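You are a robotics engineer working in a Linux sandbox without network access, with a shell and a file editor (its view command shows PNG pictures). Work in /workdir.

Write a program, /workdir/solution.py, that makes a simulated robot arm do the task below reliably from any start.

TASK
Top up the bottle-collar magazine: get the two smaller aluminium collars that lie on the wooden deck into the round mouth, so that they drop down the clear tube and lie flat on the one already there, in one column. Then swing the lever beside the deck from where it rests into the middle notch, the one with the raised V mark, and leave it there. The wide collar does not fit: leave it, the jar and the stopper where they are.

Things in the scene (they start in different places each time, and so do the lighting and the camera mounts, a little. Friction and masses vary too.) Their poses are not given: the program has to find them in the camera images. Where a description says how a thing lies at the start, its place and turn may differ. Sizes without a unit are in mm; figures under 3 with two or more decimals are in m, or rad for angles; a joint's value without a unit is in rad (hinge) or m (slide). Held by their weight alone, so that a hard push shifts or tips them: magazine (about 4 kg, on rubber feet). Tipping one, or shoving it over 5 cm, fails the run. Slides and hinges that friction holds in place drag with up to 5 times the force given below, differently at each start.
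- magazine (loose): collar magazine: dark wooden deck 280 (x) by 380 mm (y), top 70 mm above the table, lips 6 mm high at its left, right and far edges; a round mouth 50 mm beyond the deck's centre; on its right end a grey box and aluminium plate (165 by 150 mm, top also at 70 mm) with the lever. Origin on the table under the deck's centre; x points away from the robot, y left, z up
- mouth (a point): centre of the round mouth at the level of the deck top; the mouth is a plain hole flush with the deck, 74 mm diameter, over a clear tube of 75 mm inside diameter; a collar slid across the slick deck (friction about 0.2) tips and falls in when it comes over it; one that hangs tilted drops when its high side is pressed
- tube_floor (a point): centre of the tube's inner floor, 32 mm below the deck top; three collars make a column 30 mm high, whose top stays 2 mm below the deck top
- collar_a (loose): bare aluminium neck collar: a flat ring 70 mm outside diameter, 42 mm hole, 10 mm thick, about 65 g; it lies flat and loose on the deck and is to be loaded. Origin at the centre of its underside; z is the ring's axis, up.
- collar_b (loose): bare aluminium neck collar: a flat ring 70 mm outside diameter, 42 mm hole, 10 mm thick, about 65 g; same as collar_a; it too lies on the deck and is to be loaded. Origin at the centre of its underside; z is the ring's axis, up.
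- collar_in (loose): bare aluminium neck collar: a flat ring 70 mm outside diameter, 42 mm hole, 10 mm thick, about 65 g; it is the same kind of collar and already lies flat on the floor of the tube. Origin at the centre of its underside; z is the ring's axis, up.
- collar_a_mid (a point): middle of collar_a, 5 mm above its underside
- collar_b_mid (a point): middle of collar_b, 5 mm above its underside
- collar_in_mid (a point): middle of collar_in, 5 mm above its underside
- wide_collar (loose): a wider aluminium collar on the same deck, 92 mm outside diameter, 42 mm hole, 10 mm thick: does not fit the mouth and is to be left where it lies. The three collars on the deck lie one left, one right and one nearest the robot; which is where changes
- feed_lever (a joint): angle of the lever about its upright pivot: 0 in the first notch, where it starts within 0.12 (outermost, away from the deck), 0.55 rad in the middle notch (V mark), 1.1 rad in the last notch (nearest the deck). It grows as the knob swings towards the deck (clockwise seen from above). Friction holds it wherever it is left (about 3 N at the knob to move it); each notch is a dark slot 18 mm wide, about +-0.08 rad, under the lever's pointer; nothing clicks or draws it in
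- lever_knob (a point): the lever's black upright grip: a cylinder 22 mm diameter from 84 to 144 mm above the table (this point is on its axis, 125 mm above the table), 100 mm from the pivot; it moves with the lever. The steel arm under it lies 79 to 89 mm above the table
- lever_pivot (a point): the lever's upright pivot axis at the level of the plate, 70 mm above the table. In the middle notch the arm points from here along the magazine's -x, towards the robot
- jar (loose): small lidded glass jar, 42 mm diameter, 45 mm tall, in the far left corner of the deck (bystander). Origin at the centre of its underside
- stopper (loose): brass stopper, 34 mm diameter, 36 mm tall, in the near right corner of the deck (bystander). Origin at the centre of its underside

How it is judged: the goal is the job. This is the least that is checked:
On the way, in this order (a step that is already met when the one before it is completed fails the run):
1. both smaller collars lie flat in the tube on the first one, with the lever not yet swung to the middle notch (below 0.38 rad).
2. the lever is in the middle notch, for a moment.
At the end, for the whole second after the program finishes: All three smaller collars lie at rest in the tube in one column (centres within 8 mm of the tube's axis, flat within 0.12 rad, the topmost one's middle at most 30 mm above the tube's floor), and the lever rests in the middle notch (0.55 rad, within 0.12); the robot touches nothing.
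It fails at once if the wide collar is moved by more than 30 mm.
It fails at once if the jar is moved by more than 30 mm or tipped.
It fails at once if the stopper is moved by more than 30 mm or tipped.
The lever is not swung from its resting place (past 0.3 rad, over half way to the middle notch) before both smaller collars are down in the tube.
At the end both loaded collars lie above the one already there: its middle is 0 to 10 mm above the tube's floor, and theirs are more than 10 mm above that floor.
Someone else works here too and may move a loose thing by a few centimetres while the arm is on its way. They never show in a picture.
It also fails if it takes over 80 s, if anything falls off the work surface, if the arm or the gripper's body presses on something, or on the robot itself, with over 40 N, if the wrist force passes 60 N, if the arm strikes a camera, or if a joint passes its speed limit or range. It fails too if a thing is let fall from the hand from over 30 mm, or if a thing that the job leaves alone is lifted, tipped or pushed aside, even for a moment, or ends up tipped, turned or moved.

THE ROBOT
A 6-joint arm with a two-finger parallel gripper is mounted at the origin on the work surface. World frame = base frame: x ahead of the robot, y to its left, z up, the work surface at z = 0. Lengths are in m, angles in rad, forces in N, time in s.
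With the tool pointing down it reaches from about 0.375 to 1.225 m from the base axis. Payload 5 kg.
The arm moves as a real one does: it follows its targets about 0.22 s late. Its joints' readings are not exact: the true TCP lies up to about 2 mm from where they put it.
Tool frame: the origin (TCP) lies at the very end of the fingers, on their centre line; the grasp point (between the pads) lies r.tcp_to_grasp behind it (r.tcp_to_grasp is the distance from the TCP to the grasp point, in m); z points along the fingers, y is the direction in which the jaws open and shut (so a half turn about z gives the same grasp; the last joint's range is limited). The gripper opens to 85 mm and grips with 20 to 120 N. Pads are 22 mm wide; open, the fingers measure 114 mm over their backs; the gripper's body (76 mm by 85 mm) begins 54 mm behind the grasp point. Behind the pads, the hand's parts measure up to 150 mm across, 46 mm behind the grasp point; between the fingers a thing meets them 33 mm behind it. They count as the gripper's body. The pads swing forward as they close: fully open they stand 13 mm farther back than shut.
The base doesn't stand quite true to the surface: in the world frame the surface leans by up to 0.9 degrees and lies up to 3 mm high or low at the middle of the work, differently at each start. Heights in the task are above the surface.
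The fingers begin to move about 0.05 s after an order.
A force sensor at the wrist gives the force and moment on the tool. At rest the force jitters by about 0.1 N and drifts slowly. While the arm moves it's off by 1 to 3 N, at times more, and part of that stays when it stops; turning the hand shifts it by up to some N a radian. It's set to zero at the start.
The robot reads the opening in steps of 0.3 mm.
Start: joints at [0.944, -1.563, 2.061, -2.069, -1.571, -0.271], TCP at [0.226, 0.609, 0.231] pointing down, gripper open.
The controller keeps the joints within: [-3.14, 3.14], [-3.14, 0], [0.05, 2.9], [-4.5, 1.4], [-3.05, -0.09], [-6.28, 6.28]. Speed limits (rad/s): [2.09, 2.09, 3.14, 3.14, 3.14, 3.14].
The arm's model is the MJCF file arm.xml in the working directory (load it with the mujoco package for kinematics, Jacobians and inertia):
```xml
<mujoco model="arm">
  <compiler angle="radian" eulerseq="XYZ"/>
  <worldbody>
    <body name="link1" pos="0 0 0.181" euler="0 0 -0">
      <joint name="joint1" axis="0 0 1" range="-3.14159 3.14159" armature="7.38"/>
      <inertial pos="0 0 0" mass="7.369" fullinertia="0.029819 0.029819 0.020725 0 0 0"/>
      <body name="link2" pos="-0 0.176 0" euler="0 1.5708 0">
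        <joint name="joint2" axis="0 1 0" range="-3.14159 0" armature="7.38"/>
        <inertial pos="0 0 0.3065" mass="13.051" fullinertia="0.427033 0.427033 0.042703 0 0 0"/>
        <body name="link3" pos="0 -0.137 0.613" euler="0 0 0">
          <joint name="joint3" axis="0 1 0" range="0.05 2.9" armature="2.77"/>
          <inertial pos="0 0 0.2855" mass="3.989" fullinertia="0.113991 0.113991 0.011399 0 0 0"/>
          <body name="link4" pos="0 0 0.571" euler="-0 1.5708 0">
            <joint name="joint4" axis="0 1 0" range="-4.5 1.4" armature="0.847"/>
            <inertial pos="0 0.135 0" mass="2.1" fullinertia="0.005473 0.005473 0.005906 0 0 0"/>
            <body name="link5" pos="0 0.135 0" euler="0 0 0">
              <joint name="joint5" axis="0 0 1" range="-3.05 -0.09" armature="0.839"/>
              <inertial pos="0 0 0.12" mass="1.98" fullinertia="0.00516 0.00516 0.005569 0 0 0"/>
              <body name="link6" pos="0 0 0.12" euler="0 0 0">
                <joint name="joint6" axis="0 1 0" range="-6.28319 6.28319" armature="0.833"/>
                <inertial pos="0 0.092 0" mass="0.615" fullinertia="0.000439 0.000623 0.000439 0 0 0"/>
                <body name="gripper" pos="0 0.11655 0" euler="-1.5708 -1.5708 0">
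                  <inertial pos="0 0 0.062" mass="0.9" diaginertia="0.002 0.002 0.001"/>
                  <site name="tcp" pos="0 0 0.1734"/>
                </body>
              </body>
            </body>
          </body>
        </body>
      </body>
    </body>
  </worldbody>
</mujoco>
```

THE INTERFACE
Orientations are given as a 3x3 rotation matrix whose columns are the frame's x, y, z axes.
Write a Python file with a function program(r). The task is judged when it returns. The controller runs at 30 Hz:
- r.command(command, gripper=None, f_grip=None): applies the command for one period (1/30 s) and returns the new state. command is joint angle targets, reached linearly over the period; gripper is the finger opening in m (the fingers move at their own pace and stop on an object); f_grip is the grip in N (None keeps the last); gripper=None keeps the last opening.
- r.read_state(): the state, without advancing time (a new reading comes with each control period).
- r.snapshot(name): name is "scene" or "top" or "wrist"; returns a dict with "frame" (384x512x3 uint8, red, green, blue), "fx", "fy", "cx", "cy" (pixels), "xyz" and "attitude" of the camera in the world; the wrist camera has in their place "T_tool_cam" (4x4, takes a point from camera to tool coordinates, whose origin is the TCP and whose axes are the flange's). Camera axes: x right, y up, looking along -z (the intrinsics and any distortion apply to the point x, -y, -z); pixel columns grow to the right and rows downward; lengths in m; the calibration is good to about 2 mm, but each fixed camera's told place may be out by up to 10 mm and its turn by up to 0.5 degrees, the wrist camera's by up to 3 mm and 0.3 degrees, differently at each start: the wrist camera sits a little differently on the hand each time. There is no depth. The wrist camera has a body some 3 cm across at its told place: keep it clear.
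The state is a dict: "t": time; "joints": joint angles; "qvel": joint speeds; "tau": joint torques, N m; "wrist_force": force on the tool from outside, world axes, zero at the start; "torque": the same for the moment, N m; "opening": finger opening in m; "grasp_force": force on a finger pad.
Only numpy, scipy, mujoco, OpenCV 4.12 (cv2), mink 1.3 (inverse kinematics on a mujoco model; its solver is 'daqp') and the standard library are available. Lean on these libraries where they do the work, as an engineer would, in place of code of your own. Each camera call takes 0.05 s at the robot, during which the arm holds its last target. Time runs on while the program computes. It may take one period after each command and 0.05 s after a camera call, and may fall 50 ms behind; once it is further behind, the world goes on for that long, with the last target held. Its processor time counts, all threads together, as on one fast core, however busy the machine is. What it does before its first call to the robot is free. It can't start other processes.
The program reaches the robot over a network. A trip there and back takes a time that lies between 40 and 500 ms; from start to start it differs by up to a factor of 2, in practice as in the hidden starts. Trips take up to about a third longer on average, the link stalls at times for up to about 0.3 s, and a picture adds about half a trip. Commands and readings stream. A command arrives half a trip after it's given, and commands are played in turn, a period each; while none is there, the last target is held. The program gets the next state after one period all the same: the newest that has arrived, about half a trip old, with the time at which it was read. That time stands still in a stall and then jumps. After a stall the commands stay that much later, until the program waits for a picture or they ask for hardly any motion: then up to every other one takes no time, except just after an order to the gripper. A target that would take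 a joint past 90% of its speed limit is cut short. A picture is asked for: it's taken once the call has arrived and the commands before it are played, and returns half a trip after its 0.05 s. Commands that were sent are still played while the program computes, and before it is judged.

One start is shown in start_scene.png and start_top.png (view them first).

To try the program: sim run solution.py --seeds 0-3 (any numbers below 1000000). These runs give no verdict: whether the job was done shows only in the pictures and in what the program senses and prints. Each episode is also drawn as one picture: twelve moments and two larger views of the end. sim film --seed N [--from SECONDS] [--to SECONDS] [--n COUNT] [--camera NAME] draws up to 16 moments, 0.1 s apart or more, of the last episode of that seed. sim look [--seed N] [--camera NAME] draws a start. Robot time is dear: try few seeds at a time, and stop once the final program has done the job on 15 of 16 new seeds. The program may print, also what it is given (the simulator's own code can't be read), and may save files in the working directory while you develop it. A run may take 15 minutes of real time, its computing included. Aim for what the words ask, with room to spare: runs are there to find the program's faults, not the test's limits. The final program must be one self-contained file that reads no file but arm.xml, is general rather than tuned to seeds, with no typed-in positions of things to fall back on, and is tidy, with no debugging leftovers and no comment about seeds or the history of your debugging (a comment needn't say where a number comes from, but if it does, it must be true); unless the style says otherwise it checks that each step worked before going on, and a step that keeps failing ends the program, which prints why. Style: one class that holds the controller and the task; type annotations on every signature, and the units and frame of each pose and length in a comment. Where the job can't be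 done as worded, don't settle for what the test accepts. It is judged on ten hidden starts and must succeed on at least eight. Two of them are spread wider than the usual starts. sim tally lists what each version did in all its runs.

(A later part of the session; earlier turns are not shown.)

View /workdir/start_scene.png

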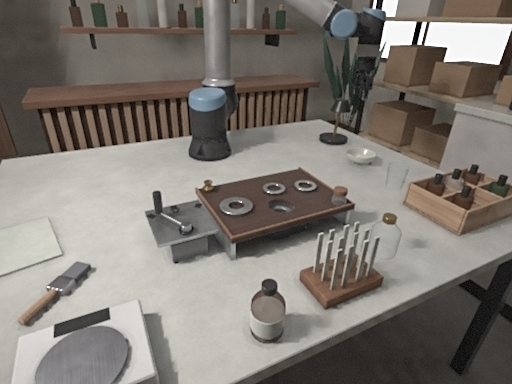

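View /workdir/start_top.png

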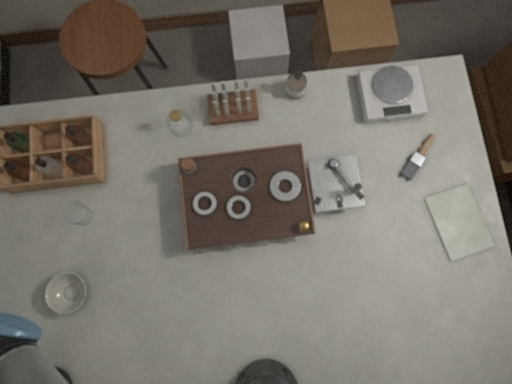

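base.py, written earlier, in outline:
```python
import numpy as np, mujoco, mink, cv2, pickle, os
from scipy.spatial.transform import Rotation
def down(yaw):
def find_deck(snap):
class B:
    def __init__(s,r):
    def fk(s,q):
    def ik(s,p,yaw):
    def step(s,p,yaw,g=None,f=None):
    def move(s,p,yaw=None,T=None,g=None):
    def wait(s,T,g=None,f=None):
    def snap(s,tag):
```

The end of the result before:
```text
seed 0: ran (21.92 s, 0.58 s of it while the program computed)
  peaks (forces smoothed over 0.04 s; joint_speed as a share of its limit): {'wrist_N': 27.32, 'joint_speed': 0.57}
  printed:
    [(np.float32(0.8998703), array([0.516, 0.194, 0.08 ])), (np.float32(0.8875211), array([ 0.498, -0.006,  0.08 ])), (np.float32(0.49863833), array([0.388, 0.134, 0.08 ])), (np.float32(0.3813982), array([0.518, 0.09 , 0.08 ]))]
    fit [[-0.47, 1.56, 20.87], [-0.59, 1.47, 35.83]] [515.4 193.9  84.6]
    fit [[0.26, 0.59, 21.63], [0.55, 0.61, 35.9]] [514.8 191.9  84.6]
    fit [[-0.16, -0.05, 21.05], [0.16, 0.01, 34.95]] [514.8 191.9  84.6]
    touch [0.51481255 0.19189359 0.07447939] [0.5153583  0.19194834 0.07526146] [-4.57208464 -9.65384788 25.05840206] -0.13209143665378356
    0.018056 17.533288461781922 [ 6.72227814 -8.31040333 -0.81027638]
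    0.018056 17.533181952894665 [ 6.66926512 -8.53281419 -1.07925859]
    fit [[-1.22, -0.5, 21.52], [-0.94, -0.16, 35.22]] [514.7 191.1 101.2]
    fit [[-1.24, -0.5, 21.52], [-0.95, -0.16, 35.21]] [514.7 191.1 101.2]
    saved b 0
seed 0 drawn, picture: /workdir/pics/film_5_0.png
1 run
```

```bash
cd /workdir; python -c "
from base import *
s,l=pickle.load(open('data/b0.pkl','rb'))
cv2.imwrite('/tmp/m.png',np.vstack([np.hstack([x['frame'][...,::-1] for x in s[i:i+3]]) for i in (1,4)]))
np.set_printoptions(suppress=True,precision=2,linewidth=200)
l[:,1:7]*=1e3; l[:,10]*=1e3
print(l[(l[:,0]>9)][::4,:12])
"
```

View /tmp/m.png

```text
[[  9.01 514.81 191.89  77.88 514.81 191.89  78.76   6.62  -8.33   0.18   0.     0.  ]
 [  9.14 514.81 191.89  77.48 514.81 191.89  78.36   6.61  -8.3    0.17   0.     0.  ]
 [  9.28 514.81 191.89  77.08 514.81 191.89  77.96   6.57  -8.28   0.36   0.     0.  ]
 [  9.41 514.81 191.89  76.68 514.81 191.89  77.56   6.52  -8.31   0.24   0.     0.  ]
 [  9.54 514.81 191.89  76.28 514.81 191.89  77.16   6.73  -8.45  -0.23   0.     0.  ]
 [  9.68 514.81 191.89  75.88 514.81 191.89  76.8    6.5   -8.85   0.18   0.     0.  ]
 [  9.8  514.81 191.89  75.48 514.81 191.89  76.46   6.6   -8.57  -0.05   0.     0.  ]
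 [  9.94 514.81 191.89  75.08 514.81 191.9   76.05   6.63  -8.61   0.12   0.     0.  ]
 [ 10.07 514.81 191.89  74.68 514.81 191.89  75.66   6.35  -8.59   0.33   0.     0.  ]
 [ 10.21 514.81 191.89  74.48 514.96 191.92  75.45   2.14  -8.66   9.77  -0.     4.83]
 [ 10.34 514.81 191.89  74.48 515.19 191.94  75.35   0.26  -9.19  17.42  -0.     8.55]
 [ 10.47 514.81 191.89  74.48 515.32 191.94  75.29  -2.78  -9.48  22.39  -0.    11.04]
 [ 10.61 514.81 191.89  74.48 515.35 191.95  75.27  -4.14  -9.61  24.19  -0.    12.03]
 [ 10.74 514.81 191.89  74.48 515.35 191.95  75.26  -4.41  -9.69  24.9   -0.    12.33]
 [ 10.88 514.81 191.89  74.49 515.35 191.95  75.26  -4.49  -9.58  25.15  -0.    12.42]
 [ 11.01 514.81 191.89  75.11 515.35 191.95  75.26  -4.54  -9.59  25.06  -0.    12.42]
 [ 11.14 514.81 191.89  76.53 515.33 191.94  75.32  -1.93  -9.46  19.56  -0.     9.63]
 [ 11.28 514.81 191.89  77.42 515.12 191.9   75.61   6.58  -8.67   0.8   -0.     0.34]
 [ 11.41 514.81 191.89  77.48 514.83 191.89  76.31   6.56  -8.76  -0.3    0.     0.  ]
 [ 11.54 514.81 191.89  77.48 514.84 191.9   77.04   6.53  -8.47  -0.29   8.29   0.  ]
 [ 11.68 514.81 191.89  77.48 514.77 191.89  77.28   6.39  -8.57  -0.8   18.06  17.53]
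 [ 11.8  514.81 191.89  77.48 514.76 191.89  77.38   6.72  -8.24  -0.72  18.06  17.53]
 [ 11.94 514.81 191.89  77.48 514.76 191.89  77.41   6.66  -8.11  -0.91  18.06  17.53]
 [ 12.07 514.81 191.89  77.48 514.76 191.89  77.43   6.82  -8.5   -0.89  18.06  17.53]
 [ 12.21 514.81 191.89  77.48 514.75 191.89  77.42   6.49  -8.31  -0.78  18.06  17.53]
 [ 12.34 514.81 191.89  77.48 514.76 191.89  77.44   6.74  -8.38  -0.99  18.06  17.53]
 [ 12.47 514.81 191.89  77.48 514.76 191.89  77.44   6.57  -8.24  -0.72  18.06  17.53]
 [ 12.61 514.81 191.89  77.48 514.75 191.89  77.43   6.69  -8.37  -0.86  18.06  17.53]
 [ 12.73 514.81 191.89  77.48 514.76 191.89  77.43   6.54  -8.24  -0.96  18.06  17.53]
 [ 12.88 514.81 191.89  77.48 514.75 191.88  77.43   6.62  -8.12  -0.84  18.06  17.53]
 [ 13.01 514.81 191.89  77.48 514.76 191.9   77.43   6.84  -8.38  -0.84  18.06  17.53]
 [ 13.14 514.81 191.89  77.48 514.76 191.89  77.43   6.81  -8.28  -0.82  18.06  17.53]
 [ 13.28 514.81 191.89  77.48 514.76 191.88  77.43   6.73  -8.32  -1.04  18.06  17.53]
 [ 13.4  514.81 191.89  77.48 514.76 191.89  77.43   6.6   -8.31  -0.85  18.06  17.53]
 [ 13.54 514.81 191.89  77.48 514.76 191.89  77.44   6.55  -8.4   -0.82  18.06  17.53]
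 [ 13.85 514.81 191.89  77.52 514.76 191.89  77.43   6.69  -8.27  -0.88  18.06  17.53]
 [ 13.98 514.81 191.89  80.63 514.76 191.9   77.44   6.66  -8.3   -0.76  18.06  17.53]
 [ 14.12 514.81 191.89  87.72 514.69 191.89  78.1    6.72  -8.43  -0.93  18.06  17.53]
 [ 14.25 514.81 191.89  92.19 514.69 191.88  81.51   6.66  -8.36  -1.04  18.06  17.53]
 [ 14.38 514.81 191.89  92.48 514.79 191.9   86.75   6.68  -8.96  -0.64  18.06  17.54]
 [ 14.52 514.81 191.89  92.48 514.85 191.9   90.32   6.62  -8.21  -0.45  18.06  17.54]
 [ 14.65 514.81 191.89  92.48 514.8  191.9   91.73   6.5   -8.63  -1.06  18.06  17.53]
 [ 14.78 514.81 191.89  92.48 514.78 191.9   92.21   6.51  -8.34  -0.99  18.06  17.53]
 [ 14.92 514.81 191.89  92.48 514.77 191.89  92.36   6.75  -8.6   -1.19  18.06  17.53]
 [ 15.21 514.81 191.89  92.48 514.76 191.89  92.43   6.55  -8.5   -1.22  18.06  17.53]
 [ 15.34 515.51 191.75  92.48 514.76 191.9   92.43   6.49  -8.44  -1.11  18.06  17.53]
 [ 15.47 524.59 189.81  92.48 514.84 191.88  92.42   6.33  -8.49  -1.14  18.06  17.53]
 [ 15.61 533.68 187.88  92.48 517.4  191.34  92.4    6.65  -8.41  -0.82  18.06  17.53]
 [ 15.74 533.68 187.88  92.48 524.6  189.83  92.47   7.68  -8.27  -0.42  18.06  17.53]
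 [ 15.88 524.59 189.81  92.48 530.49 188.57  92.49   6.96  -8.27  -0.78  18.06  17.54]
 [ 16.   515.51 191.75  92.48 530.6  188.57  92.48   7.06  -8.11  -0.52  18.06  17.54]
 [ 16.14 514.81 191.89  92.48 524.06 189.92  92.45   6.83  -8.22  -0.99  18.06  17.53]
 [ 16.27 514.81 191.89  92.48 518.62 191.09  92.42   6.45  -8.7   -0.54  18.06  17.53]
 [ 16.4  514.81 191.89  92.48 516.08 191.62  92.44   5.83  -8.64  -0.68  18.06  17.53]
 [ 16.54 514.81 191.89  92.48 515.16 191.82  92.43   6.64  -8.29  -0.94  18.06  17.53]
 [ 16.68 514.81 191.89  92.48 514.89 191.87  92.43   6.7   -8.14  -0.81  18.06  17.53]
 [ 16.81 514.81 191.89  92.48 514.8  191.89  92.43   6.53  -8.01  -1.05  18.06  17.53]
 [ 16.94 514.81 191.89  92.48 514.77 191.89  92.43   6.55  -8.23  -0.99  18.06  17.53]
 [ 17.07 514.81 191.89  92.48 514.76 191.89  92.43   6.64  -8.03  -1.07  18.06  17.53]
 [ 17.21 514.81 191.89  92.48 514.77 191.89  92.44   6.88  -8.19  -1.07  18.06  17.53]
 [ 17.34 514.81 191.89  92.48 514.76 191.89  92.43   6.82  -8.18  -0.92  18.06  17.53]
 [ 17.48 514.81 191.89  92.48 514.76 191.88  92.43   6.7   -8.    -1.    18.06  17.53]
 [ 17.6  514.81 191.89  92.48 514.75 191.89  92.43   6.71  -8.39  -1.09  18.06  17.53]
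 [ 17.74 514.81 191.89  92.48 514.76 191.89  92.43   6.59  -8.27  -0.91  18.06  17.53]
 [ 17.88 514.81 191.89  92.48 514.76 191.89  92.43   6.69  -8.25  -1.07  18.06  17.53]
 [ 18.01 514.81 191.89  92.48 514.76 191.89  92.43   6.68  -8.28  -0.87  18.06  17.53]
 [ 18.14 514.81 191.89  92.48 514.76 191.9   92.44   6.72  -8.32  -0.82  18.06  17.53]
 [ 18.27 514.81 191.89  92.48 514.76 191.89  92.43   6.61  -8.18  -1.07  18.06  17.53]
 [ 18.41 514.81 191.89  92.48 514.76 191.89  92.43   6.76  -8.25  -0.96  18.06  17.53]
 [ 18.54 514.81 191.89  92.48 514.76 191.89  92.43   6.74  -8.21  -1.    18.06  17.53]
 [ 18.68 514.81 191.89  92.48 514.76 191.89  92.43   6.76  -8.23  -0.96  18.06  17.53]
 [ 18.97 514.81 191.89  92.48 514.76 191.89  92.43   6.49  -8.06  -0.98  18.06  17.53]
 [ 19.11 514.81 191.89  92.19 514.76 191.89  92.43   6.76  -8.36  -0.9   18.06  17.53]
 [ 19.23 514.81 191.89  87.72 514.76 191.89  92.41   6.62  -8.01  -0.73  18.06  17.53]
 [ 19.38 514.81 191.89  80.63 514.82 191.9   91.21   6.21  -8.54  -1.25  18.06  17.54]
 [ 19.51 514.81 191.89  77.52 514.85 191.91  87.07   6.89  -8.49  -0.46  18.06  17.53]
 [ 19.64 514.81 191.89  77.48 514.76 191.88  81.95   6.63  -7.59  -0.71  18.06  17.53]
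 [ 19.77 514.81 191.89  77.48 514.71 191.88  79.03   6.57  -8.23  -0.67  18.06  17.53]
 [ 19.91 514.81 191.89  77.48 514.77 191.89  77.99   6.6   -8.37   0.01   5.33   0.  ]
 [ 20.04 514.81 191.89  77.48 514.8  191.89  77.64   6.49  -8.2    0.29   0.     0.  ]
 [ 20.18 514.81 191.89  77.48 514.81 191.9   77.53   6.83  -8.14   0.33   0.     0.  ]
 [ 20.31 514.81 191.89  77.48 514.82 191.89  77.5    6.53  -7.96   0.14   0.     0.  ]
 [ 20.44 514.81 191.89  77.48 514.81 191.89  77.48   6.77  -8.04   0.13   0.     0.  ]]
```

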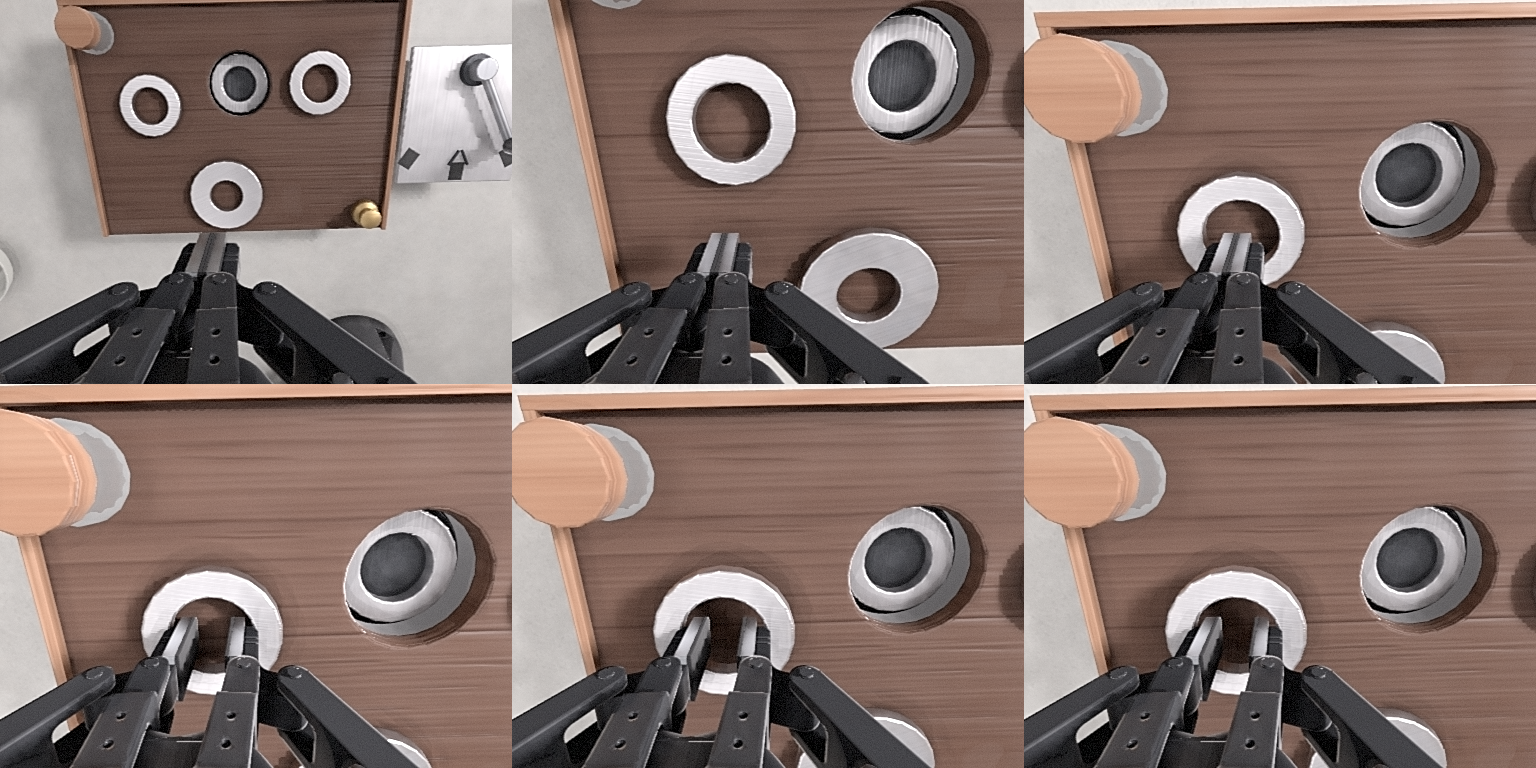

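```bash
cd /workdir; cat > solution.py <<'E'
"""Load two collars into the magazine's tube, then set its lever to the middle notch.

Each collar is held from inside its hole, so the fingers stay clear of its neighbours and can
follow it down the tube. Collar and mouth are both measured with the wrist camera straight above
them and the hand turned alike, so the camera's mounting error drops out of their difference.

Lengths are in m, angles in rad, forces in N and times in s. Frames:
  world     the robot's base: x ahead, y left, z up
  magazine  the world turned about z by the magazine's yaw; its origin is named where it is used
  tool      origin at the TCP, z along the fingers, y along the jaws' travel
A yaw is a turn about the world's z; the hand's yaw is that of the tool's x axis.
"""
from typing import Any, Callable, Optional, Sequence

import cv2
import mink
import mujoco
import numpy as np
from scipy.ndimage import gaussian_filter1d
from scipy.optimize import least_squares
from scipy.spatial.transform import Rotation

Array = np.ndarray
View = dict[str, Any]  # a snapshot, plus "xyz" and "attitude" (m, world) and derived channels
Pattern = Callable[[Array, Array], tuple[Array, Array]]  # x, y (m) -> bright, pixels that count

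PERIOD = 1 / 30                         # s
UP = np.array([0.0, 0.0, 1.0])          # world
TRIES = 3

# The magazine and the collars.
DECK_HEIGHT = 0.070                     # m above the table
DECK_HALF = np.array([0.140, 0.190])    # m, magazine x and y
MOUTH_AHEAD = 0.050                     # m, magazine x from the deck's centre
MOUTH_RADIUS = 0.037                    # m
TUBE_DEPTH = 0.032                      # m below the deck top
HOLE_RADIUS = 0.021                     # m
COLLAR_RADIUS = 0.035                   # m
WIDE_RADIUS = 0.046                     # m
THICKNESS = 0.010                       # m
FULL_COLUMN = 3                         # collars

# The lever.
PIVOT_FROM_MOUTH = np.array([0.005, -0.275, 0.0])  # m, magazine; only aims the camera
NOTCHES = (0.0, 0.55, 1.1)              # rad, lever angles
MIDDLE = NOTCHES[1]                     # rad
SLOT_RADIUS = 0.122                     # m from the pivot to a slot's centre
SLOT_HALF = (0.012, 0.009)              # m, along and across the lever
BEARING_RADII = (0.013, 0.018)          # m, the dark ring round the pivot
LEVER_LENGTH = 0.100                    # m from the pivot to the knob's axis
KNOB_RADIUS = 0.011                     # m
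KNOB_TOP = 0.074                        # m above the plate
LEVER_TOLERANCE = 0.05                  # rad

# Heights of the TCP, in m above the deck top.
SURVEY_HEIGHT = 0.280
LEVER_VIEW_HEIGHT = 0.190
CLEAR_HEIGHT = 0.058                    # passes over the jar and the stopper
CARRY_HEIGHT = 0.025                    # a held collar passes over the others
HOVER_HEIGHT = 0.016
GRIP_HEIGHT = 0.003
KNOB_CLEAR_HEIGHT = 0.090
KNOB_PUSH_HEIGHT = 0.042

# Finger openings, in m.
SPREAD = 0.030                          # ordered inside a collar's hole
HOLDING = (0.012, 0.023)                # where the hole stops the fingers
KNOB_FREE = 0.050
KNOB_CAGED = 0.026

CREEP = 0.006                           # m/s, where the hand may meet something
CONTACT = 6.0                           # N, a change of the wrist force that means contact


class MagazineLoader:
    """The arm's controller, its vision and the task."""

    def __init__(self, robot: Any) -> None:
        self.robot = robot
        self.model = mink.Configuration(mujoco.MjModel.from_xml_path("arm.xml"))
        self.tcp_task = mink.FrameTask("tcp", "site", position_cost=1.0, orientation_cost=1.0)
        self.state = robot.read_state()
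        self.joints = np.array(self.state["joints"])        # rad, last target
        start = self.tool_pose(self.joints)
        self.tcp = start[:3, 3]                             # m, world, last target
        self.yaw = np.arctan2(start[1, 0], start[0, 0])     # rad, world, last target
        self.camera = robot.snapshot("wrist")["T_tool_cam"][:3, 3]  # m, tool
        self.heading = 0.0                                  # rad, world, the magazine's yaw
        self.mouth = np.zeros(3)                            # m, world, level with the deck top

    # ------------------------------------------------------------------ motion

    @staticmethod
    def turn(yaw: float) -> Array:
        """Rotation by yaw (rad) about the world's z."""
        return Rotation.from_euler("z", yaw).as_matrix()

    def pointing_down(self, yaw: float) -> Array:
        """The tool's orientation in the world for a hand yaw (rad)."""
        return self.turn(yaw) @ np.diag([1.0, -1.0, -1.0])

    def tool_pose(self, joints: Array) -> Array:
        """The tool's 4x4 pose (m, world) at the given joint angles (rad)."""
        self.model.update(joints)
        return self.model.get_transform_frame_to_world("tcp", "site").as_matrix()

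    def measured_tcp(self) -> Array:
        """The TCP (m, world) in the newest state."""
        return self.tool_pose(self.state["joints"])[:3, 3]

    def step(self, tcp: Array, yaw: float) -> None:
        """Command one period towards a TCP (m, world) and a hand yaw (rad)."""
        self.model.update(self.joints)
        self.tcp_task.set_target(mink.SE3.from_rotation_and_translation(
            mink.SO3.from_matrix(self.pointing_down(yaw)), tcp))
        for _ in range(2):
            velocity = mink.solve_ik(self.model, [self.tcp_task], PERIOD, "daqp", 1e-9)
            self.model.integrate_inplace(velocity, PERIOD)
        self.joints, self.tcp, self.yaw = self.model.q.copy(), tcp, yaw
        self.state = self.robot.command(self.joints)

    @staticmethod
    def ease(duration: float) -> Array:
        """Minimum-jerk progress from 0 to 1, one value a period, over a duration (s)."""
        t = np.linspace(0.0, 1.0, int(duration / PERIOD) + 1)[1:]
        return t ** 3 * (10 - 15 * t + 6 * t ** 2)

    def move(self, tcp: Array, yaw: Optional[float] = None) -> None:
        """Move in a straight line to a TCP (m, world) and a hand yaw (rad)."""
        origin, origin_yaw = self.tcp, self.yaw
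        shift, twist = tcp - origin, 0.0 if yaw is None else yaw - origin_yaw
        distance = np.linalg.norm(shift)
        for s in self.ease(max(0.3, 2.5 * np.sqrt(distance), distance / 0.22, abs(twist) / 0.8)):
            self.step(origin + s * shift, origin_yaw + s * twist)

    def move_to_level(self, z: float) -> None:
        """Move the TCP straight up or down to z (m, world)."""
        self.move(np.append(self.tcp[:2], z))

    def settle(self) -> None:
        """Hold the target until the arm has caught up with it."""
        for _ in range(int(1.5 / PERIOD)):
            self.state = self.robot.command(self.joints)
            if np.linalg.norm(self.measured_tcp() - self.tcp) < 0.0002:
                return

    def lower(self, z: float, speed: float) -> bool:
        """Lower the TCP to z (m, world) at a speed (m/s); on contact back off and return False."""
        self.settle()
        rest = self.state["wrist_force"][2]
        for _ in range(int(((self.tcp[2] - z) / speed + 1.5) / PERIOD)):
            self.step(np.append(self.tcp[:2], max(z, self.tcp[2] - speed * PERIOD)), self.yaw)
            reached = self.measured_tcp()[2]
            if self.state["wrist_force"][2] - rest > CONTACT:
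                self.step(np.append(self.tcp[:2], reached + 0.002), self.yaw)
                return False
            if reached < z + 0.0003:
                break
        return True

    def set_fingers(self, opening: float, force: float = 20.0) -> float:
        """Order an opening (m) with a force (N); return the opening (m) the fingers stop at."""
        self.state = self.robot.command(self.joints, gripper=opening, f_grip=force)
        readings = [self.state]
        while self.state["t"] - readings[0]["t"] < 1.5:
            self.state = self.robot.command(self.joints)
            readings.append(self.state)
            older = [s["opening"] for s in readings if s["t"] < self.state["t"] - 0.15]
            now = self.state["opening"]
            stopped = older and abs(now - older[-1]) < 0.0004 < abs(now - readings[0]["opening"])
            if stopped or abs(now - opening) < 0.001:
                break
        return self.state["opening"]

    # ------------------------------------------------------------------ vision

    def look(self, name: str = "wrist") -> View:
        """Take a picture at rest and add the camera's pose (m, world) and the channels used."""
        self.settle()
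        view = dict(self.robot.snapshot(name))
        if name == "wrist":
            pose = self.tool_pose(self.joints) @ view["T_tool_cam"]
            view["xyz"], view["attitude"] = pose[:3, 3], pose[:3, :3]
        red, green, blue = cv2.split(np.log(view["frame"].astype(np.float32) + 10.0))
        view["light"] = green
        view["grey"] = blue - red                    # low on wood, however it is lit
        view["metal"] = 2.0 * blue - 1.5 * red       # high where it is both bright and grey
        return view

    def look_down_on(self, point: Array, height: float) -> View:
        """Look with the camera straight over a point (m, world), the TCP a height (m) above it."""
        offset = self.pointing_down(self.heading) @ self.camera
        self.move(point + np.array([-offset[0], -offset[1], height]), self.heading)
        return self.look()

    @staticmethod
    def sample(view: View, channel: str, points: Array) -> Array:
        """A channel's values at a grid of points (m, world)."""
        x, y, z = np.moveaxis((points - view["xyz"]) @ view["attitude"], -1, 0)
        columns = (view["cx"] - view["fx"] * x / z).astype(np.float32)
        rows = (view["cy"] + view["fy"] * y / z).astype(np.float32)
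        return cv2.remap(view[channel], columns, rows, cv2.INTER_LINEAR,
                         borderMode=cv2.BORDER_REPLICATE)

    def match(self, view: View, channel: str, pattern: Pattern, size: float, around: Array,
              reach: Sequence[float], cell: float, yaw: float) -> tuple[Array, Array]:
        """Correlate a flat pattern, turned by yaw (rad), with the level plane through `around`.

        The pattern spans +-size (m) and is tried within +-reach (m, along its own x and y) of
        `around` (m, world) in steps of cell (m). Returns the scores and their places (m, world).
        """
        n = round(size / cell)
        bright, counted = pattern(*(cell * np.mgrid[-n:n + 1, -n:n + 1]))
        nx, ny = (n + round(r / cell) for r in reach)
        x, y = cell * np.mgrid[-nx:nx + 1, -ny:ny + 1]
        points = around + np.stack([x, y, np.zeros_like(x)], -1) @ self.turn(yaw).T
        image = self.sample(view, channel, points)
        scores = cv2.matchTemplate(image - image.mean(), bright.astype(np.float32),
                                   cv2.TM_CCOEFF_NORMED, mask=counted.astype(np.float32))
        return np.where(np.abs(scores) <= 1.0, scores, 0.0), points[n:-n, n:-n]

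    def best_match(self, view: View, channel: str, pattern: Pattern, size: float, around: Array,
                   reach: Sequence[float], cell: float,
                   yaws: Sequence[float]) -> tuple[float, Array, float]:
        """As match, over several yaws: the best score, its place (m, world) and its yaw (rad)."""
        found = []
        for yaw in yaws:
            scores, places = self.match(view, channel, pattern, size, around, reach, cell, yaw)
            best = np.unravel_index(scores.argmax(), scores.shape)
            found.append((float(scores[best]), places[best], yaw))
        return max(found, key=lambda candidate: candidate[0])

    @staticmethod
    def annulus(inner: float, outer: float, margin: float) -> Pattern:
        """A bright ring of the given radii (m) with a dark margin (m) round it."""
        return lambda x, y: ((np.hypot(x, y) >= inner) & (np.hypot(x, y) < outer),
                             np.hypot(x, y) < outer + margin)

    def fit_circles(self, view: View, channel: str, centre: Array,
                    edges: Sequence[tuple[float, int]], arc: float = np.pi,
                    free_level: bool = True) -> tuple[Array, float]:
        """Fit level concentric circles to the edges seen near a centre (m, world).

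        Each edge is a radius (m) and the sign of the channel's outward change. Only the part
        within +-arc (rad) of the hand's yaw is used. With free_level the circles' apparent size
        gives their height. Returns the centre (m, world) and the share of edge points that fit.
        """
        angles = self.yaw + np.linspace(-arc, arc, 90, endpoint=False)
        rays = np.stack([np.cos(angles), np.sin(angles), np.zeros_like(angles)], -1)
        radii = np.repeat([radius for radius, _ in edges], len(rays))
        for window in (0.005, 0.003, 0.0015):  # m, searched on each side of a circle
            steps = np.arange(-window - 0.001, window + 0.001, 0.0001)
            points = []
            for radius, sign in edges:
                profiles = self.sample(view, channel,
                                       centre + rays[:, None] * (radius + steps)[:, None])
                slopes = sign * gaussian_filter1d(profiles, 4.0, axis=1, order=1)[:, 10:-10]
                points.append(rays[:, :2] * (radius + steps[10 + slopes.argmax(1)])[:, None])
            seen = np.vstack(points)
            fit = least_squares(
                lambda p: np.hypot(*(seen - p[:2]).T) - radii * (1.0 + free_level * p[2]),
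                np.zeros(3), loss="cauchy", f_scale=0.0004, x_scale=[1.0, 1.0, 30.0])
            sight = centre + np.append(fit.x[:2], 0.0) - view["xyz"]
            centre = view["xyz"] + sight / (1.0 + free_level * fit.x[2])
        return centre, float(np.mean(np.abs(fit.fun) < 0.0006))

    def fit_collar(self, view: View, top: Array, behind_fingers: bool = False) -> Optional[Array]:
        """The centre of a small collar's top face near `top` (both m, world), if one is there.

        Where the fingers hide its rear half, the height of `top` is taken as known.
        """
        centre, share = self.fit_circles(
            view, "metal", top, [(HOLE_RADIUS, 1), (COLLAR_RADIUS, -1)],
            np.pi / 2 if behind_fingers else np.pi, not behind_fingers)
        return centre if share > 0.65 else None

    def find_collars(self, view: View, around: Array, reach: Sequence[float]) -> list[Array]:
        """Top-face centres (m, world) of the small collars lying on the deck, clearest first.

        The search covers +-reach (m, magazine x and y) about `around` (m, world, on the deck).
        """
        (small, places), (wide, _) = (
            self.match(view, "metal", self.annulus(HOLE_RADIUS, radius, 0.007), 0.054,
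                       around + THICKNESS * UP, reach, 0.002, self.heading)
            for radius in (COLLAR_RADIUS, WIDE_RADIUS))
        small[wide > small] = 0.0
        small[np.linalg.norm((places - self.mouth)[..., :2], axis=-1) < 0.025] = 0.0
        tops = []
        while small.max() > 0.55:
            place = places[np.unravel_index(small.argmax(), small.shape)]
            small[np.linalg.norm(places - place, axis=-1) < 0.05] = 0.0
            tops.append(self.fit_collar(view, place))
        return [top for top in tops if top is not None]

    def find_magazine(self) -> None:
        """Get the magazine's rough pose from the top camera."""
        def deck(x: Array, y: Array) -> tuple[Array, Array]:
            outside = np.maximum(np.abs(x) - DECK_HALF[0], np.abs(y) - DECK_HALF[1])
            return outside > 0.0, np.abs(outside) < 0.035

        view = self.look("top")
        sight = -view["attitude"][:, 2]
        middle = view["xyz"] + sight * (DECK_HEIGHT - view["xyz"][2]) / sight[2]
        _, centre, yaw = self.best_match(view, "metal", deck, 0.23, middle, (0.32, 0.42), 0.012,
                                         np.arange(-0.7, 0.71, 0.1))
        score, centre, self.heading = self.best_match(
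            view, "metal", deck, 0.23, centre, (0.02, 0.02), 0.004,
            yaw + np.arange(-0.08, 0.09, 0.02))
        if score < 0.5:
            raise RuntimeError("the top camera does not show the deck")
        self.mouth = centre + MOUTH_AHEAD * self.turn(self.heading)[:, 0]

    def spot_mouth(self, view: View) -> Array:
        """The mouth's rough centre (m, world): the disc without wood near its last known place."""
        score, place, _ = self.best_match(view, "grey", self.annulus(0.0, MOUTH_RADIUS, 0.008),
                                          0.046, self.mouth, (0.06, 0.06), 0.002, [self.heading])
        if score < 0.5:
            raise RuntimeError("the wrist camera does not show the mouth")
        return place

    def survey(self) -> list[Array]:
        """Look over the whole deck; return the small collars' top-face centres (m, world)."""
        view = self.look_down_on(self.mouth, SURVEY_HEIGHT)
        self.mouth = self.spot_mouth(view)
        centre = self.mouth - MOUTH_AHEAD * self.turn(self.heading)[:, 0]
        tops = self.find_collars(view, centre, DECK_HALF - 0.015)
        return sorted(tops, key=lambda top: np.linalg.norm(top - self.mouth))

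    def view_tube(self, height: float) -> View:
        """Look straight down the tube, the TCP a height (m) above the deck; update the mouth."""
        for _ in range(TRIES):
            view = self.look_down_on(self.mouth, height)
            aimed, self.mouth = self.mouth, self.spot_mouth(view)
            if np.linalg.norm(self.mouth - aimed) < 0.008:
                return view
        raise RuntimeError("the mouth does not stay in one place")

    def read_column(self, view: View) -> tuple[int, Optional[Array]]:
        """The number of collars in the tube and the top one's top-face centre (m, world)."""
        floor = self.mouth - TUBE_DEPTH * UP
        _, place, _ = max(
            (self.best_match(view, "metal", self.annulus(HOLE_RADIUS, COLLAR_RADIUS, 0.002), 0.038,
                             floor + count * THICKNESS * UP, (0.012, 0.012), 0.001, [self.heading])
             for count in range(1, FULL_COLUMN + 1)), key=lambda candidate: candidate[0])
        top = self.fit_collar(view, place)
        return (0, None) if top is None else (round((top[2] - floor[2]) / THICKNESS), top)

    def read_lever(self, expected: float) -> tuple[Array, float]:
        """Look at the lever, expected near an angle (rad), and update the magazine's yaw.

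        Returns its pivot (m, world, level with the plate) and its angle (rad).
        """
        def plate(x: Array, y: Array) -> tuple[Array, Array]:
            radius = np.hypot(x, y)
            dark = (radius > BEARING_RADII[0]) & (radius < BEARING_RADII[1])
            counted = radius < BEARING_RADII[1] + 0.006
            for notch in NOTCHES:
                if abs(notch - expected) > MIDDLE / 2:  # the knob hides the slot under it
                    bearing = np.arctan2(-y, -x) - (MIDDLE - notch)
                    outside = np.maximum(
                        np.abs(radius * np.cos(bearing) - SLOT_RADIUS) - SLOT_HALF[0],
                        np.abs(radius * np.sin(bearing)) - SLOT_HALF[1])
                    dark, counted = dark | (outside < 0.0), counted | (outside < 0.005)
            return ~dark, counted

        axes = self.turn(self.heading)
        pivot = self.mouth + axes @ PIVOT_FROM_MOUTH
        view = self.look_down_on(pivot - 0.03 * axes[:, 0], LEVER_VIEW_HEIGHT)
        _, pivot, yaw = self.best_match(view, "light", plate, 0.144, pivot, (0.06, 0.06), 0.002,
                                        self.heading + np.arange(-0.16, 0.17, 0.04))
        score, pivot, self.heading = self.best_match(
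            view, "light", plate, 0.144, pivot, (0.004, 0.004), 0.001,
            yaw + np.arange(-0.03, 0.031, 0.01))
        if score < 0.5:
            raise RuntimeError("the wrist camera does not show the lever's plate")

        angles = np.arange(NOTCHES[0] - 0.25, NOTCHES[-1] + 0.25, 0.005)
        knobs = np.array([self.knob_at(pivot, angle) for angle in angles]) + KNOB_TOP * UP
        turns = np.linspace(0.0, 2 * np.pi, 48, endpoint=False)
        rays = np.stack([np.cos(turns), np.sin(turns), np.zeros_like(turns)], -1)
        inside, outside = (self.sample(view, "light", knobs[:, None] + radius * rays)
                           for radius in (KNOB_RADIUS - 0.002, KNOB_RADIUS + 0.002))
        contrast = (outside - inside).mean(1)
        if contrast.max() < 0.15:
            raise RuntimeError("the wrist camera does not show the lever's knob")
        return pivot, float(angles[contrast.argmax()])

    # ------------------------------------------------------------------ the task

    def pick(self, top: Array, height: float) -> Optional[tuple[Array, Array]]:
        """Take up the collar last seen at `top` (m, world), fingertips a height (m) off the deck.

        Returns its top-face centre relative to the TCP and the error that a fit behind the
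        fingers makes in it (both m, world axes), or None if the hand stays empty.
        """
        deck = top - THICKNESS * UP
        for _ in range(TRIES):
            tops = self.find_collars(self.look_down_on(deck, CLEAR_HEIGHT), deck, (0.06, 0.06))
            if not tops:
                return None
            top = min(tops, key=lambda candidate: np.linalg.norm(candidate - deck))
            aimed, deck = deck, top - THICKNESS * UP
            if np.linalg.norm((deck - aimed)[:2]) < 0.012:
                break
        self.move(deck + CLEAR_HEIGHT * UP)
        self.move(deck + HOVER_HEIGHT * UP)
        seen = self.fit_collar(self.look(), top, behind_fingers=True)
        if seen is None or np.linalg.norm(seen - top) > 0.003:
            print("the collar is no longer under the fingers")
        elif not self.lower(deck[2] + height, CREEP) and self.tcp[2] > top[2] - 0.002:
            print("the fingers missed the collar's hole")
        elif not HOLDING[0] < self.set_fingers(SPREAD) < HOLDING[1]:
            print("the fingers did not stop against the collar")
        else:
            self.mouth[2] = deck[2]
            in_hand = top - self.tcp
            self.move_to_level(deck[2] + CARRY_HEIGHT)
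            return in_hand, seen - top
        self.set_fingers(0.0)
        self.move_to_level(deck[2] + CLEAR_HEIGHT)
        return None

    def insert(self, in_hand: Array, fit_error: Array) -> None:
        """Lower the held collar down the tube and let go; the arguments are pick's results."""
        view = self.view_tube(CARRY_HEIGHT)
        count, column_top = self.read_column(view)
        seen = self.fit_collar(view, self.tcp + in_hand, behind_fingers=True)
        if seen is None or column_top is None:
            raise RuntimeError("cannot see both the held collar and the column")
        underside = seen - fit_error - THICKNESS * UP - self.tcp  # m, world axes, from the TCP
        level = column_top[2] + TUBE_DEPTH - count * THICKNESS
        axis, _ = self.fit_circles(view, "grey", np.append(self.mouth[:2], level - 0.012), [(MOUTH_RADIUS, -1)])
        self.mouth = np.append(axis[:2], level)
        self.move(self.mouth - underside + (CARRY_HEIGHT - GRIP_HEIGHT) * UP)
        self.move(self.mouth - underside + 0.004 * UP)
        if self.lower(level - underside[2] - 0.003, CREEP):
            self.lower(column_top[2] - underside[2] + 0.003, 2 * CREEP)
        else:
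            print("blocked")
        self.set_fingers(0.0)
        self.move_to_level(level + CLEAR_HEIGHT)

    def load_collars(self) -> None:
        """Fill the tube."""
        count, tops = 1, self.survey()
        for _ in range(2):
            grip = self.pick(tops.pop(0), GRIP_HEIGHT)
            self.insert(*grip)
            count, top = self.read_column(self.view_tube(CLEAR_HEIGHT))

    def knob_at(self, pivot: Array, angle: float) -> Array:
        """The knob's axis at a lever angle (rad), level with the pivot (both m, world)."""
        return pivot - LEVER_LENGTH * self.turn(self.heading + MIDDLE - angle)[:, 0]

    def swing(self, pivot: Array, start: float, end: float) -> None:
        """Push the lever about its pivot (m, world) from one angle to another (rad).

        The jaws cage the knob without clamping it, so they put no load along the lever.
        """
        self.state = self.robot.command(self.joints, gripper=KNOB_FREE, f_grip=60.0)
        self.move(self.knob_at(pivot, start) + KNOB_CLEAR_HEIGHT * UP,
                  self.heading + MIDDLE - start)
        if self.lower(pivot[2] + KNOB_PUSH_HEIGHT, 0.04):
            self.set_fingers(KNOB_CAGED, 60.0)
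            end += np.sign(end - start) * (KNOB_CAGED / 2 - KNOB_RADIUS) / LEVER_LENGTH
            rest = self.state["wrist_force"]
            for s in self.ease(0.8 + 3.0 * abs(end - start)):
                angle = start + s * (end - start)
                self.step(self.knob_at(pivot, angle) + KNOB_PUSH_HEIGHT * UP,
                          self.heading + MIDDLE - angle)
                if np.linalg.norm(self.state["wrist_force"] - rest) > 35.0:
                    print("the lever resists")
                    break
            else:
                self.settle()
            self.set_fingers(KNOB_FREE, 60.0)
        self.move_to_level(pivot[2] + KNOB_CLEAR_HEIGHT)

    def set_lever(self) -> None:
        """Swing the lever until the camera shows it in the middle notch."""
        self.move_to_level(self.mouth[2] + KNOB_CLEAR_HEIGHT)
        pivot, angle = self.read_lever(NOTCHES[0])
        aim = MIDDLE  # rad
        for _ in range(TRIES):
            self.swing(pivot, angle, aim)
            pivot, angle = self.read_lever(MIDDLE)
            if abs(angle - MIDDLE) < LEVER_TOLERANCE:
                print(f"the lever rests at {angle:.2f} rad")
                return
        raise RuntimeError(f"the lever stays at {angle:.2f} rad")

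    def run(self) -> None:
        """Do the whole job, or print why it was given up."""
        try:
            self.state = self.robot.command(self.joints, gripper=0.0, f_grip=20.0)
            self.find_magazine()
            self.load_collars()
            self.set_lever()
        except RuntimeError as reason:
            print(f"giving up: {reason}")


def program(r: Any) -> None:
    """Entry point."""
    MagazineLoader(r).run()
E
cat > dev.py <<'E'

import pickle, os, time
np.set_printoptions(suppress=True, precision=1, linewidth=200)
class Dev(MagazineLoader):
    def __init__(s, r):
        s.views=[]; s.log=[]; super().__init__(r)
    def P(s,*a): print(f"[{s.state['t']:.1f}]",*a)
    def look(s,name='wrist'):
        v=super().look(name); import sys
        f=sys._getframe(1); n=[]
        while f and len(n)<3: n.append(f.f_code.co_name); f=f.f_back
        s.views.append({**{k:x for k,x in v.items() if k not in('light','grey','metal')},'tag':n,'tcp':s.tcp.copy(),'yaw':s.yaw,'mouth':s.mouth.copy(),'heading':s.heading}); return v
    def step(s,p,y):
        super().step(p,y); st=s.state; s.log.append(np.r_[st['t'],p,s.measured_tcp(),st['wrist_force'],st['torque'],st['opening'],st['joints']])
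    def fit_circles(s,v,ch,c,*a,**k):
        o=super().fit_circles(v,ch,c,*a,**k); s.P('fit',len(s.views)-1,ch,o[0]*1e3,round(o[1],2)); return o
    def lower(s,z,v):
        n=len(s.log); o=super().lower(z,v); F=np.array(s.log[n:])[:,7:10]; s.P('lower',o,round(z*1e3,1),np.abs(F-F[0]).max(0)); return o
    def set_fingers(s,*a):
        o=super().set_fingers(*a)
        if a[0]==SPREAD: s.P('grip',round(o*1e3,1))
        return o
    def read_lever(s,e):
        o=super().read_lever(e); s.P('lever',s.turn(s.heading).T@(o[0]-s.mouth)*1e3,round(s.heading,3),round(o[1],3)); return o
    def read_column(s,*a):
        o=super().read_column(*a); s.P('column',o[0],None if o[1] is None else (o[1]-s.mouth)*1e3); return o
def program(r):
    d=Dev(r)
    try: d.run()
    finally:
        n=f'data/r{int(time.time()*1000)%10**8}.pkl'; pickle.dump((d.views,np.array(d.log)),open(n,'wb')); print(n)
E
cat > off.py <<'E'
from solution import *
import pickle,glob,time
np.set_printoptions(suppress=True, precision=1, linewidth=200)
def chans(v):
    class R:
        def snapshot(s,n): return v
    m=MagazineLoader.__new__(MagazineLoader); m.robot=R(); m.settle=lambda:None
    return MagazineLoader.look(m,'top')
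def mk(v):
    m=MagazineLoader.__new__(MagazineLoader); w=chans(v); m.look=lambda n='':w; m.look_down_on=lambda *a:w
    m.yaw=v.get('yaw',0); m.heading=v.get('heading',0); m.mouth=v.get('mouth',np.zeros(3)).copy(); m.tcp=v.get('tcp'); return m,w
E
python -c "
from off import *
d=pickle.load(open('data/g0.pkl','rb'))['top']
for i in range(1,13):
    d['frame']=cv2.imread(f'pics/look_{i}.png')[...,::-1].copy(); m,w=mk(d); bm=m.best_match
    def f(*a):
        o=bm(*a); print(round(o[0],2),end=' '); return o
    m.best_match=f; t=time.process_time(); m.find_magazine(); print(m.mouth*1e3,round(m.heading,2),time.process_time()-t)
"
cat solution.py dev.py > x.py; sim run x.py --seeds 0-2
```

```text
0.84 0.87 [523.1  89.   70. ] -0.2 0.32591036100000004
0.94 0.9 [530.  182.2  70. ] 0.2 0.39062943699999986
0.9 0.87 [679.9  99.8  70. ] -0.1 0.39118647399999995
0.88 0.88 [528.4  30.1  70. ] -0.02 0.3904274189999999
0.88 0.87 [544.5 115.6  70. ] -0.28 0.39286121699999965
0.89 0.89 [508.5 178.3  70. ] -0.02 0.3958947369999999
0.84 0.89 [658.8  89.9  70. ] -0.1 0.38673507300000054
0.86 0.89 [648.5 143.2  70. ] -0.24 0.38187245199999964
0.79 0.87 [599.8 118.3  70. ] 0.06 0.39422595500000046
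0.89 0.88 [568.7  70.   70. ] 0.12 0.39303244500000023
0.79 0.81 [719.8  12.4  70. ] -0.2 0.39441515900000024
0.9 0.88 [ 627.8 -102.8   70. ] -0.28 0.3652455760000004
seed 0: stopped at 3.74 s: the program stopped with an error, or used up its computing time (3.74 s, 0.22 s of it while the program computed)
  peaks (forces smoothed over 0.04 s; joint_speed as a share of its limit): {'wrist_N': 0.74, 'joint_speed': 0.41}
  printed:
    Traceback (most recent call last):
      File "/workdir/x.py", line 534, in program
        try: d.run()
             ~~~~~^^
      File "/workdir/x.py", line 497, in run
        self.load_collars()
        ~~~~~~~~~~~~~~~~~^^
      File "/workdir/x.py", line 447, in load_collars
        grip = self.pick(tops.pop(0), GRIP_HEIGHT)
                         ~~~~~~~~^^^
    IndexError: pop from empty list
    [3.5] fit 1 metal [515.6 193.7  86.4] 0.55
    [3.5] fit 1 metal [499.2  -3.9  83.2] 0.51
    data/r17592891.pkl
seed 1: ran (48.53 s, 0.79 s of it while the program computed)
  peaks (forces smoothed over 0.04 s; joint_speed as a share of its limit): {'wrist_N': 10.15, 'joint_speed': 0.38}
  printed:
    [3.1] fit 1 metal [564.2  86.9  75.5] 0.96
    [3.1] fit 1 metal [415.5 129.4  79.3] 0.89
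    [5.1] fit 2 metal [562.9  86.6  78.3] 0.89
    [7.1] fit 3 metal [562.   86.2  78.3] 0.83
    [9.7] lower True 71.3 [1.  0.4 0.7]
    [10.2] grip 17.5
    [12.1] fit 4 metal [524.3 192.2  46. ] 0.86
    [12.1] column 1 [ -0.9  -0.7 -22.3]
    [12.1] fit 4 metal [441.5 204.6 100.3] 0.75
    [12.1] fit 4 grey [525.  192.3  69. ] 0.93
    [15.3] lower True 68.0 [0.8 0.6 0.5]
    [17.1] lower True 52.0 [0.7 0.6 0.6]
    [19.4] fit 5 metal [524.4 192.7  57. ] 0.76
    [19.4] column 2 [ -0.6   0.4 -11. ]
    [21.1] fit 6 metal [415.4 129.4  80.2] 0.91
    [23.0] fit 7 metal [414.9 128.9  80.2] 0.82
    [25.6] lower True 73.2 [0.5 0.5 0.7]
    [26.1] grip 17.8
    [27.9] fit 8 metal [524.6 192.7  57.4] 0.79
    [27.9] column 2 [ -0.4   0.4 -12.8]
    [27.9] fit 8 metal [441.5 203.9 102.2] 0.74
    [27.9] fit 8 grey [525.  192.4  68.6] 0.78
    [31.0] lower True 69.4 [0.4 0.6 0.5]
    [31.9] lower True 63.4 [0.9 0.5 0.7]
    [34.2] fit 9 metal [524.4 191.9  66.2] 0.71
    [34.2] column 3 [-0.5 -0.4 -3.2]
    [36.7] lever [   9.2 -275.1    0. ] 0.19 0.095
    [40.5] lower True 111.4 [0.8 0.8 1.1]
    [46.7] lever [   9. -275.    0.] 0.19 0.565
    the lever rests at 0.57 rad
    data/r17666166.pkl
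seed 2: stopped at 4.07 s: the program stopped with an error, or used up its computing time (4.07 s, 0.16 s of it while the program computed)
  peaks (forces smoothed over 0.04 s; joint_speed as a share of its limit): {'wrist_N': 0.66, 'joint_speed': 0.34}
  printed:
    Traceback (most recent call last):
      File "/workdir/x.py", line 534, in program
        try: d.run()
             ~~~~~^^
      File "/workdir/x.py", line 497, in run
        self.load_collars()
        ~~~~~~~~~~~~~~~~~^^
      File "/workdir/x.py", line 447, in load_collars
        grip = self.pick(tops.pop(0), GRIP_HEIGHT)
                         ~~~~~~~~^^^
    IndexError: pop from empty list
    [3.9] fit 1 metal [547.6 114.3  78.4] 0.62
    [3.9] fit 1 metal [624.1  33.3  78.9] 0.63
    data/r17593214.pkl
seed 0 drawn, picture: /workdir/pics/film_8_0.png
seed 1 drawn, picture: /workdir/pics/film_8_1.png
seed 2 drawn, picture: /workdir/pics/film_8_2.png
3 run
```

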